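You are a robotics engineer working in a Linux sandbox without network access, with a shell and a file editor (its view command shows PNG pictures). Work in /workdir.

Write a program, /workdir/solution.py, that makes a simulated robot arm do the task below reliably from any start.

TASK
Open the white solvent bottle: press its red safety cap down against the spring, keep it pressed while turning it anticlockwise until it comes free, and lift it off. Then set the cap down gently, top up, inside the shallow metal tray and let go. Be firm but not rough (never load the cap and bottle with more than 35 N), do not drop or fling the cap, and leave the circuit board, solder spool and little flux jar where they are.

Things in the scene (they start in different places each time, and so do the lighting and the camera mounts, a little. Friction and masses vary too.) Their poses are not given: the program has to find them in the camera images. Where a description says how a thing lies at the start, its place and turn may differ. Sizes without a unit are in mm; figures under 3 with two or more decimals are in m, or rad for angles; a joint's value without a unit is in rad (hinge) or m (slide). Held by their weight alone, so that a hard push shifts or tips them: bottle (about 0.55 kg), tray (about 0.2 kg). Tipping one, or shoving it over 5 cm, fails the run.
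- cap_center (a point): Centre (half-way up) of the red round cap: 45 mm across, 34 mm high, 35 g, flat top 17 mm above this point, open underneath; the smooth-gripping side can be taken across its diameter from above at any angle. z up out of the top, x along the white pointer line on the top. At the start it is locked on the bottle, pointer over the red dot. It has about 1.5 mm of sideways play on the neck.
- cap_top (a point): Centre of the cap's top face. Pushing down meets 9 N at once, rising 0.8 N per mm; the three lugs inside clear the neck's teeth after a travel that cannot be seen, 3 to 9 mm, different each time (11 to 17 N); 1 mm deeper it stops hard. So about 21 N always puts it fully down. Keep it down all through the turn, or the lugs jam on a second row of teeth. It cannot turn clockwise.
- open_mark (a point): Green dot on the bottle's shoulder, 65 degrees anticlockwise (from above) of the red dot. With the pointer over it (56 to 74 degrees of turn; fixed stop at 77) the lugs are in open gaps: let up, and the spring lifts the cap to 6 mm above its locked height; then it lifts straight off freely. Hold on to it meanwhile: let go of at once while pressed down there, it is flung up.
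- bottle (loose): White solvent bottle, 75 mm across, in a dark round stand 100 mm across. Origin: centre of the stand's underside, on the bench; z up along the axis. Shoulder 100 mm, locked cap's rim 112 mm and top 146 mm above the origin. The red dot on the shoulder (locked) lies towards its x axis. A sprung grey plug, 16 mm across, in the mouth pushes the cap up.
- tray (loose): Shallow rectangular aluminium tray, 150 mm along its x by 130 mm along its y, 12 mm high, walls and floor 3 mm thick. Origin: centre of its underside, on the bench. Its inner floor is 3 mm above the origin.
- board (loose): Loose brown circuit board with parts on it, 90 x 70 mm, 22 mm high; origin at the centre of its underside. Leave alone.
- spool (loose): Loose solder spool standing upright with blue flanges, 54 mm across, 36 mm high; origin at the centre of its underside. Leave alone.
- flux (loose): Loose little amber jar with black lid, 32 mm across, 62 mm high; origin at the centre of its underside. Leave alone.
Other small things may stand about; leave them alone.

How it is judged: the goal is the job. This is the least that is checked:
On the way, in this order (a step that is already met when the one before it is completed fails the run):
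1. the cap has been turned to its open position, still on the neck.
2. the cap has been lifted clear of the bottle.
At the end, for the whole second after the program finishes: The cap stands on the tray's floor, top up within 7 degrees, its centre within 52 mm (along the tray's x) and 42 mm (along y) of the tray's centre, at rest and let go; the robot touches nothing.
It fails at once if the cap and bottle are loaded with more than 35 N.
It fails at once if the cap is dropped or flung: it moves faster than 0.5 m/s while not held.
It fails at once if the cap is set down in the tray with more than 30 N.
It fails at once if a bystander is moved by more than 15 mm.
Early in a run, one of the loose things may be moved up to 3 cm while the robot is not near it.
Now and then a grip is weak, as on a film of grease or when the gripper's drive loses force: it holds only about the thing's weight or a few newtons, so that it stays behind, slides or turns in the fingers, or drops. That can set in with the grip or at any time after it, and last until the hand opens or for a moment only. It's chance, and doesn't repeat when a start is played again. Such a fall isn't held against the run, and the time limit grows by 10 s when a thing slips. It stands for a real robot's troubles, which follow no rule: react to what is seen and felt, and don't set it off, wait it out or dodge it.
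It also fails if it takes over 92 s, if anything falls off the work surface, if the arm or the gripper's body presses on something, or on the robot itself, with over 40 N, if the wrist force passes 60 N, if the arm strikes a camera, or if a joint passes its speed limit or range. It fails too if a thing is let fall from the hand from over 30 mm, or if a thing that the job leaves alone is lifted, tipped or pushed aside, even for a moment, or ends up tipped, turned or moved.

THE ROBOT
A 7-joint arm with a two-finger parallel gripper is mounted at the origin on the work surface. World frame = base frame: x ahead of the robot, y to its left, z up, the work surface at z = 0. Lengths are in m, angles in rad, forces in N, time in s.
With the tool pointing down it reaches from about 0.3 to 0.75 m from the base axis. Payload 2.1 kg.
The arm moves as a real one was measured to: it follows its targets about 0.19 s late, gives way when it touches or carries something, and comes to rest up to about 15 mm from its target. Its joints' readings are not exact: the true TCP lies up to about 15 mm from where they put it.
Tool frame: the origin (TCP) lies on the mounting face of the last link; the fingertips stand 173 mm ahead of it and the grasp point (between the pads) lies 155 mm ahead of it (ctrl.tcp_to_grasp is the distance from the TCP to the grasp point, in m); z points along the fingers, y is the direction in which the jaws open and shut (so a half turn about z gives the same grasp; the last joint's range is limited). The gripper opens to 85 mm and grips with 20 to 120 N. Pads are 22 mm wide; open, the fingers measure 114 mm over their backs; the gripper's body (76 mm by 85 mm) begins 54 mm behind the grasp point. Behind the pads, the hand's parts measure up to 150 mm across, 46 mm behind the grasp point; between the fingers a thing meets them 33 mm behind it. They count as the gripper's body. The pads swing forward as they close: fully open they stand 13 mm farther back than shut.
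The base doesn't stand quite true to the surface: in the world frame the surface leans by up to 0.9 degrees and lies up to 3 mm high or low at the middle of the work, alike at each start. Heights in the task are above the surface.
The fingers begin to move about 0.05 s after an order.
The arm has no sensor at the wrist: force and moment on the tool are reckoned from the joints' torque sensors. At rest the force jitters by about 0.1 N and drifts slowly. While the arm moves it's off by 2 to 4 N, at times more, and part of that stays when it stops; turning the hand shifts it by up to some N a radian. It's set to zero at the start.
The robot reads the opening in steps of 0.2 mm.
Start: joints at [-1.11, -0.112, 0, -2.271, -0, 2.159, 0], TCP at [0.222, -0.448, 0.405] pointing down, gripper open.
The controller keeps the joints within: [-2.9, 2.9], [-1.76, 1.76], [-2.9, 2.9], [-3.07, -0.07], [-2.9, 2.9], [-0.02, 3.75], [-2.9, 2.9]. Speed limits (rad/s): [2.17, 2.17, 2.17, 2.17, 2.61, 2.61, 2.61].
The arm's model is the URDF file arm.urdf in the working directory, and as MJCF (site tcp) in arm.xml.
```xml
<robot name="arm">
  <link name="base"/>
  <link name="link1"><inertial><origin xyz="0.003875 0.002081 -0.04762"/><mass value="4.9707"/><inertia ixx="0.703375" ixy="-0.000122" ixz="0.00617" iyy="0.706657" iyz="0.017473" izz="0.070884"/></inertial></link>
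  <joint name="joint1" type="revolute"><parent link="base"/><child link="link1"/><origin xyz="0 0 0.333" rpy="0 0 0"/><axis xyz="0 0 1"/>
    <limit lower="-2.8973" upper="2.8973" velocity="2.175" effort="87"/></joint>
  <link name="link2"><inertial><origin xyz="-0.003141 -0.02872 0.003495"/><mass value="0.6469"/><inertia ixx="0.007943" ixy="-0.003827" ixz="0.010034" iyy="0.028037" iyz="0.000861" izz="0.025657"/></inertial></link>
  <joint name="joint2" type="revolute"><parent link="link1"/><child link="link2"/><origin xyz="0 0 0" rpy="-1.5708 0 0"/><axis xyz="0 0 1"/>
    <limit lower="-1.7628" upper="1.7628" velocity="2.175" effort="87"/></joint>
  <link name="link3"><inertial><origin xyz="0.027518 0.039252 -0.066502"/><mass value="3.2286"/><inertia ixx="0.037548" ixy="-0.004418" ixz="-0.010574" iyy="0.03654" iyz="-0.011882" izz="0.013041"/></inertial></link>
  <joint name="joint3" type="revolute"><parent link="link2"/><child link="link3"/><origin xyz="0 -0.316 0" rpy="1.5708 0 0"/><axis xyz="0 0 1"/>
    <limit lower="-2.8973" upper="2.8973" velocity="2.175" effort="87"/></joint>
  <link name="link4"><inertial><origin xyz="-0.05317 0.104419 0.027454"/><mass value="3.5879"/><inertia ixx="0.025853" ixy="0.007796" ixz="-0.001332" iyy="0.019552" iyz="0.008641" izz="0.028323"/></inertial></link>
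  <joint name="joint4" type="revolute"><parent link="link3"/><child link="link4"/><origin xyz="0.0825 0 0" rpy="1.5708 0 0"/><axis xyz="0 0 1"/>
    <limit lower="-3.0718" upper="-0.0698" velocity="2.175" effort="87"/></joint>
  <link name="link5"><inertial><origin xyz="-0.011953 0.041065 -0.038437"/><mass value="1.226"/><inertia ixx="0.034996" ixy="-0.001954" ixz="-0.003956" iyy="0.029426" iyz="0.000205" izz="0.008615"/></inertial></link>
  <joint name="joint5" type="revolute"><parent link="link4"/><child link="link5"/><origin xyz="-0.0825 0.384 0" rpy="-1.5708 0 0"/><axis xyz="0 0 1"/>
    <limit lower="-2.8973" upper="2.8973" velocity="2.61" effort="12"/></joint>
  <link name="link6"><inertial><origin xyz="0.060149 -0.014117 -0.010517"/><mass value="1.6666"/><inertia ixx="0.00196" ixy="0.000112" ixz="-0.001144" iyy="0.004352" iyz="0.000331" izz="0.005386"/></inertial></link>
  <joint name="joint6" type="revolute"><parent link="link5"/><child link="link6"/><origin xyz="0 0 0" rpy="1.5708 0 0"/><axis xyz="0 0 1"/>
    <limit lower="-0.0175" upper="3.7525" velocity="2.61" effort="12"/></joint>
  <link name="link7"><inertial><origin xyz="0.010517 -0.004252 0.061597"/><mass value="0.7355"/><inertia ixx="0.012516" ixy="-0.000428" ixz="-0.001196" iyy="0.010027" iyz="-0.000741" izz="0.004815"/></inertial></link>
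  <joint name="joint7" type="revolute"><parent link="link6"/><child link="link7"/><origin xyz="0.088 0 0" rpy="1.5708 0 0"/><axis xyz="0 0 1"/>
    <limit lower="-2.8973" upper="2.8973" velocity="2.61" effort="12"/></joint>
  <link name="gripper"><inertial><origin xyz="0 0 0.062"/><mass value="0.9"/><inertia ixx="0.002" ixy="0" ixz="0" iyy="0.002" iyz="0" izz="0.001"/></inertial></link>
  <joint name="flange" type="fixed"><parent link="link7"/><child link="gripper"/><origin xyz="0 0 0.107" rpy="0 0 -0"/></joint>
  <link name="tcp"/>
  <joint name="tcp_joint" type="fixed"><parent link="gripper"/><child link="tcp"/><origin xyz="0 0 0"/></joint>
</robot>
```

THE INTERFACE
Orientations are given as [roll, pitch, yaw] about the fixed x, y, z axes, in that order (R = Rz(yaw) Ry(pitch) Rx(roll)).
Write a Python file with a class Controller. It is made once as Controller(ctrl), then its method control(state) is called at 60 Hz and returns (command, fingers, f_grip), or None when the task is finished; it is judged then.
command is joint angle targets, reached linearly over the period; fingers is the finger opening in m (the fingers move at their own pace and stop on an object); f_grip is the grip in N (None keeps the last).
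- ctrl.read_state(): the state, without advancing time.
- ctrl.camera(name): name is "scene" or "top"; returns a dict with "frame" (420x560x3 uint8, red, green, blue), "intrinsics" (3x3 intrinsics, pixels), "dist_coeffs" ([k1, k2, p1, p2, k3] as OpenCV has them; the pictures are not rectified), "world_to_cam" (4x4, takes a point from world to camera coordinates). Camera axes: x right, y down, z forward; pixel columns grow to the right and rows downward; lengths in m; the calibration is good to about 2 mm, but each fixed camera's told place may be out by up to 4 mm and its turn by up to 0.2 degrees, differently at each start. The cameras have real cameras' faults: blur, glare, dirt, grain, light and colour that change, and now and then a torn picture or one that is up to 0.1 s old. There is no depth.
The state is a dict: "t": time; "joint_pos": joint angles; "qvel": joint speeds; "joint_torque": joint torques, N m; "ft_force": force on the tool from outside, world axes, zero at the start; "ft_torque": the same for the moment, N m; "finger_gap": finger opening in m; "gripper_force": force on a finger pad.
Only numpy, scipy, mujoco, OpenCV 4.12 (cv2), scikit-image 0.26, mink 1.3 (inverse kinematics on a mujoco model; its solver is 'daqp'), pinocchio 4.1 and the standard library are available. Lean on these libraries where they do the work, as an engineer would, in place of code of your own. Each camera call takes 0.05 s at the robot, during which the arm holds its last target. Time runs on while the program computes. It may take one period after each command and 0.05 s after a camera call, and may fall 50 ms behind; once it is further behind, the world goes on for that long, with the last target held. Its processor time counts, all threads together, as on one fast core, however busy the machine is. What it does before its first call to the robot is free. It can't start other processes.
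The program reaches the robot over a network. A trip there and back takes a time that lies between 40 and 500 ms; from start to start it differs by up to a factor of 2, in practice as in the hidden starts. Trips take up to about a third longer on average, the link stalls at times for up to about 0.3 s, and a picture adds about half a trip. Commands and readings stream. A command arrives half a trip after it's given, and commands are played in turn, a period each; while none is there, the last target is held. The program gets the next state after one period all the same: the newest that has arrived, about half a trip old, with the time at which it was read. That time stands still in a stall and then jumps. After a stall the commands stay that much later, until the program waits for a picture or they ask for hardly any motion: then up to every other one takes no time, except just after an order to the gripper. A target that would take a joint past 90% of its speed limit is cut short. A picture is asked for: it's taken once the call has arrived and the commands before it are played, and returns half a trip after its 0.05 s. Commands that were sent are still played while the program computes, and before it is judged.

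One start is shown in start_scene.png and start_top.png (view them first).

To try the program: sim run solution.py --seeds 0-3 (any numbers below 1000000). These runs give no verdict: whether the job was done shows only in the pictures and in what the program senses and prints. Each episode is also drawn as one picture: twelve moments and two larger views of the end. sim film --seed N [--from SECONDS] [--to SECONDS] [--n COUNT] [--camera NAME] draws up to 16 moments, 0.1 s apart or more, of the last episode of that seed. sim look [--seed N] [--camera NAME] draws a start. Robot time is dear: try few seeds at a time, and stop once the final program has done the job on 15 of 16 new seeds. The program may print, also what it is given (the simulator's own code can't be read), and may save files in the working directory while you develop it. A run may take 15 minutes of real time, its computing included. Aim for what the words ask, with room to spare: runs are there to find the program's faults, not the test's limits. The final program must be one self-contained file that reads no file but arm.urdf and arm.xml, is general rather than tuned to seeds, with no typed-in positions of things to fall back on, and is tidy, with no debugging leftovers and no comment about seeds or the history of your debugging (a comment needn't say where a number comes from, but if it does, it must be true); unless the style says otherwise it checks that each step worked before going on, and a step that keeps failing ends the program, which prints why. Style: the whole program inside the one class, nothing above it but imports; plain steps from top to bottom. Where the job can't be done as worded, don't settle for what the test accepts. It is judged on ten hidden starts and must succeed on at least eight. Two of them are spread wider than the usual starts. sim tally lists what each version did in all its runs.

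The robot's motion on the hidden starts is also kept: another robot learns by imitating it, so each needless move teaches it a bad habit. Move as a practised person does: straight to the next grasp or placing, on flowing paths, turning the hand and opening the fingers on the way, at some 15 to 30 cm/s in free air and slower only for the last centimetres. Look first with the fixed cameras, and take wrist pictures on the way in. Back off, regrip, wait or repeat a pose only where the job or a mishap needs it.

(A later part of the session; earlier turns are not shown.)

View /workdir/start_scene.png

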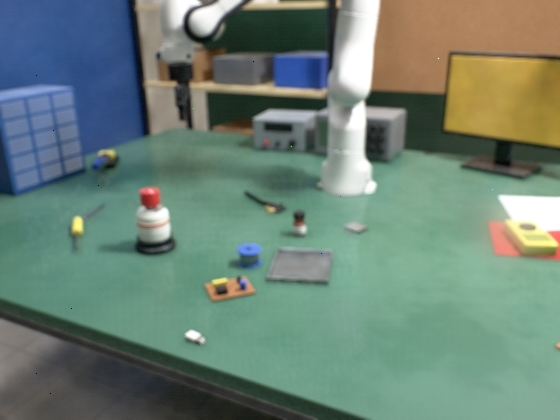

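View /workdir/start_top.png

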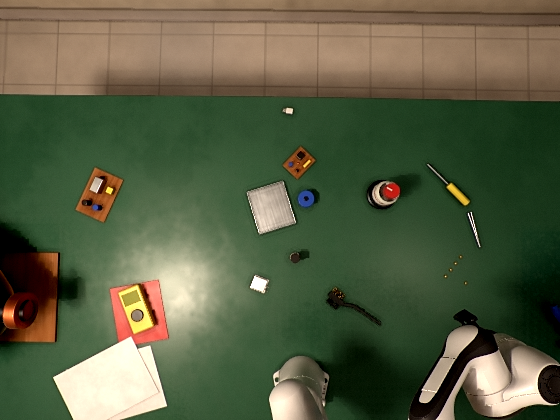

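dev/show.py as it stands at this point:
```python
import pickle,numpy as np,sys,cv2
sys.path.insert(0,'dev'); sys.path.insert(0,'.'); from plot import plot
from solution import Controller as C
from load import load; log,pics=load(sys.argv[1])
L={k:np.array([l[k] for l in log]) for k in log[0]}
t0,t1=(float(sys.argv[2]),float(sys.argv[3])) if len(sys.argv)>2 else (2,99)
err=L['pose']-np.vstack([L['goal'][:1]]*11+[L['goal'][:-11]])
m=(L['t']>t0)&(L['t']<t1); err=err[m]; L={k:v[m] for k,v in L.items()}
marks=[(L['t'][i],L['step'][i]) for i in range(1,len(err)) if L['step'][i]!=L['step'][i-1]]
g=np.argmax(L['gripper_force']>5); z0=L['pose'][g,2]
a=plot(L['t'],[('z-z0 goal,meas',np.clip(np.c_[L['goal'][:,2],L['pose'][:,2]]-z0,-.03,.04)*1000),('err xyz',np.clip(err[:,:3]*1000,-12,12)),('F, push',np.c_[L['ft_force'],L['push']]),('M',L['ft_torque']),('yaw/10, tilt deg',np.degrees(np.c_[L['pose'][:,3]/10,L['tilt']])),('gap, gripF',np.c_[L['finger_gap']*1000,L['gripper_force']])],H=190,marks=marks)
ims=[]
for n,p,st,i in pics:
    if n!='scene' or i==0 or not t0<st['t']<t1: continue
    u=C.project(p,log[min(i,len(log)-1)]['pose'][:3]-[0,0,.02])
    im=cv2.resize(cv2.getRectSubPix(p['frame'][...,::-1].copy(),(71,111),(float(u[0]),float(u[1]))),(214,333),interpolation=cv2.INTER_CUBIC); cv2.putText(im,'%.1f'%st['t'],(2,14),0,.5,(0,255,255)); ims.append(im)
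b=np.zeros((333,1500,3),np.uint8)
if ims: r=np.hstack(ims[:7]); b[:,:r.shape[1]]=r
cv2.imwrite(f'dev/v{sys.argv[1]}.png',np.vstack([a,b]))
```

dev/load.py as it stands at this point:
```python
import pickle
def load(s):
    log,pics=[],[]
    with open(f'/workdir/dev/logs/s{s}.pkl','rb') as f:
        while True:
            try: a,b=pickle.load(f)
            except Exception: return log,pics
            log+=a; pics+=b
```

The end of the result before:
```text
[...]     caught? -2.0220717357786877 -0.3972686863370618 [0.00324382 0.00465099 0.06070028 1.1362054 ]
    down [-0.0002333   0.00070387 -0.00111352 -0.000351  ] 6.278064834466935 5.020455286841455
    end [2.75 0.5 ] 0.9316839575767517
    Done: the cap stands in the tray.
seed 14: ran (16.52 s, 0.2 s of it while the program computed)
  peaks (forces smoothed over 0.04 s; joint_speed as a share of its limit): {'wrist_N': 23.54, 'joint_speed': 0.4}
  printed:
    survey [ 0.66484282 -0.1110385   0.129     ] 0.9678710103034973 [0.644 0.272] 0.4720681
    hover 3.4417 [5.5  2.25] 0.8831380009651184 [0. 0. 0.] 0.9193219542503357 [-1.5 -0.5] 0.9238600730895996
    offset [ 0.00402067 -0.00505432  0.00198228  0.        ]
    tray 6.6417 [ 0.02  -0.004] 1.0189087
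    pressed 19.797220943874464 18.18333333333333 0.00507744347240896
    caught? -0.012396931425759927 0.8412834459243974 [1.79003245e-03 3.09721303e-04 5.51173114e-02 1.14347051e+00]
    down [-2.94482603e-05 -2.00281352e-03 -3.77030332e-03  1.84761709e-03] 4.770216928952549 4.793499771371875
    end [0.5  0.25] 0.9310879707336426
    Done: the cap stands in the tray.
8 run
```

```bash
cd /workdir; python dev/show.py 7 3 12; python dev/show.py 13; cat > dev/p5.py <<'E'
import sys,numpy as np
sys.path.insert(0,'dev'); from load import load
for s in sys.argv[1:]:
    log,pics=load(s); F=np.array([l['ft_force'][2] for l in log]); z=np.array([l['pose'][2] for l in log]); g=np.array([l['goal'][2] for l in log])
    c=[i for i in range(1,len(log)) if log[i]['fingers']==0 and log[i-1]['fingers']>0][-1]; rest=F[c-11:c+1].mean()
    z0=z[c+15]; out=[]
    for lo,hi in((-.02,.02),(.02,.07)):
        I=[i for i in range(c,len(log)) if log[i]['step'].startswith('lift') and lo<z[i]-z0<hi and np.linalg.norm(log[i]['goal'][:2]-log[c]['goal'][:2])<.02]
        f=np.array([F[i-5:i+1].mean()-rest for i in I]); ld=(f+np.array([log[i]['push']+550*(z[i]-g[i-10]) for i in I]))/2
        out+=[f.min(),ld.min()]
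    print(s,np.round(out,1))
E
python dev/p5.py 7 8 9 10 11 12 13 14
```

View /workdir/dev/v7.png

View /workdir/dev/v13.png

```text
7 [-2.2 -5.  -2.4 -7.2]
8 [-3.1 -2.1 -2.4 -2. ]
9 [-2.3 -1.7 -2.3 -1.5]
10 [-2.5 -2.1 -1.8 -6.3]
11 [-0.1 -0.5 -2.2 -1.4]
12 [-0.3 -1.5 -1.  -2.9]
13 [-3.3 -3.6 -3.7 -5.7]
14 [-1.9 -2.7 -3.2 -6. ]
```

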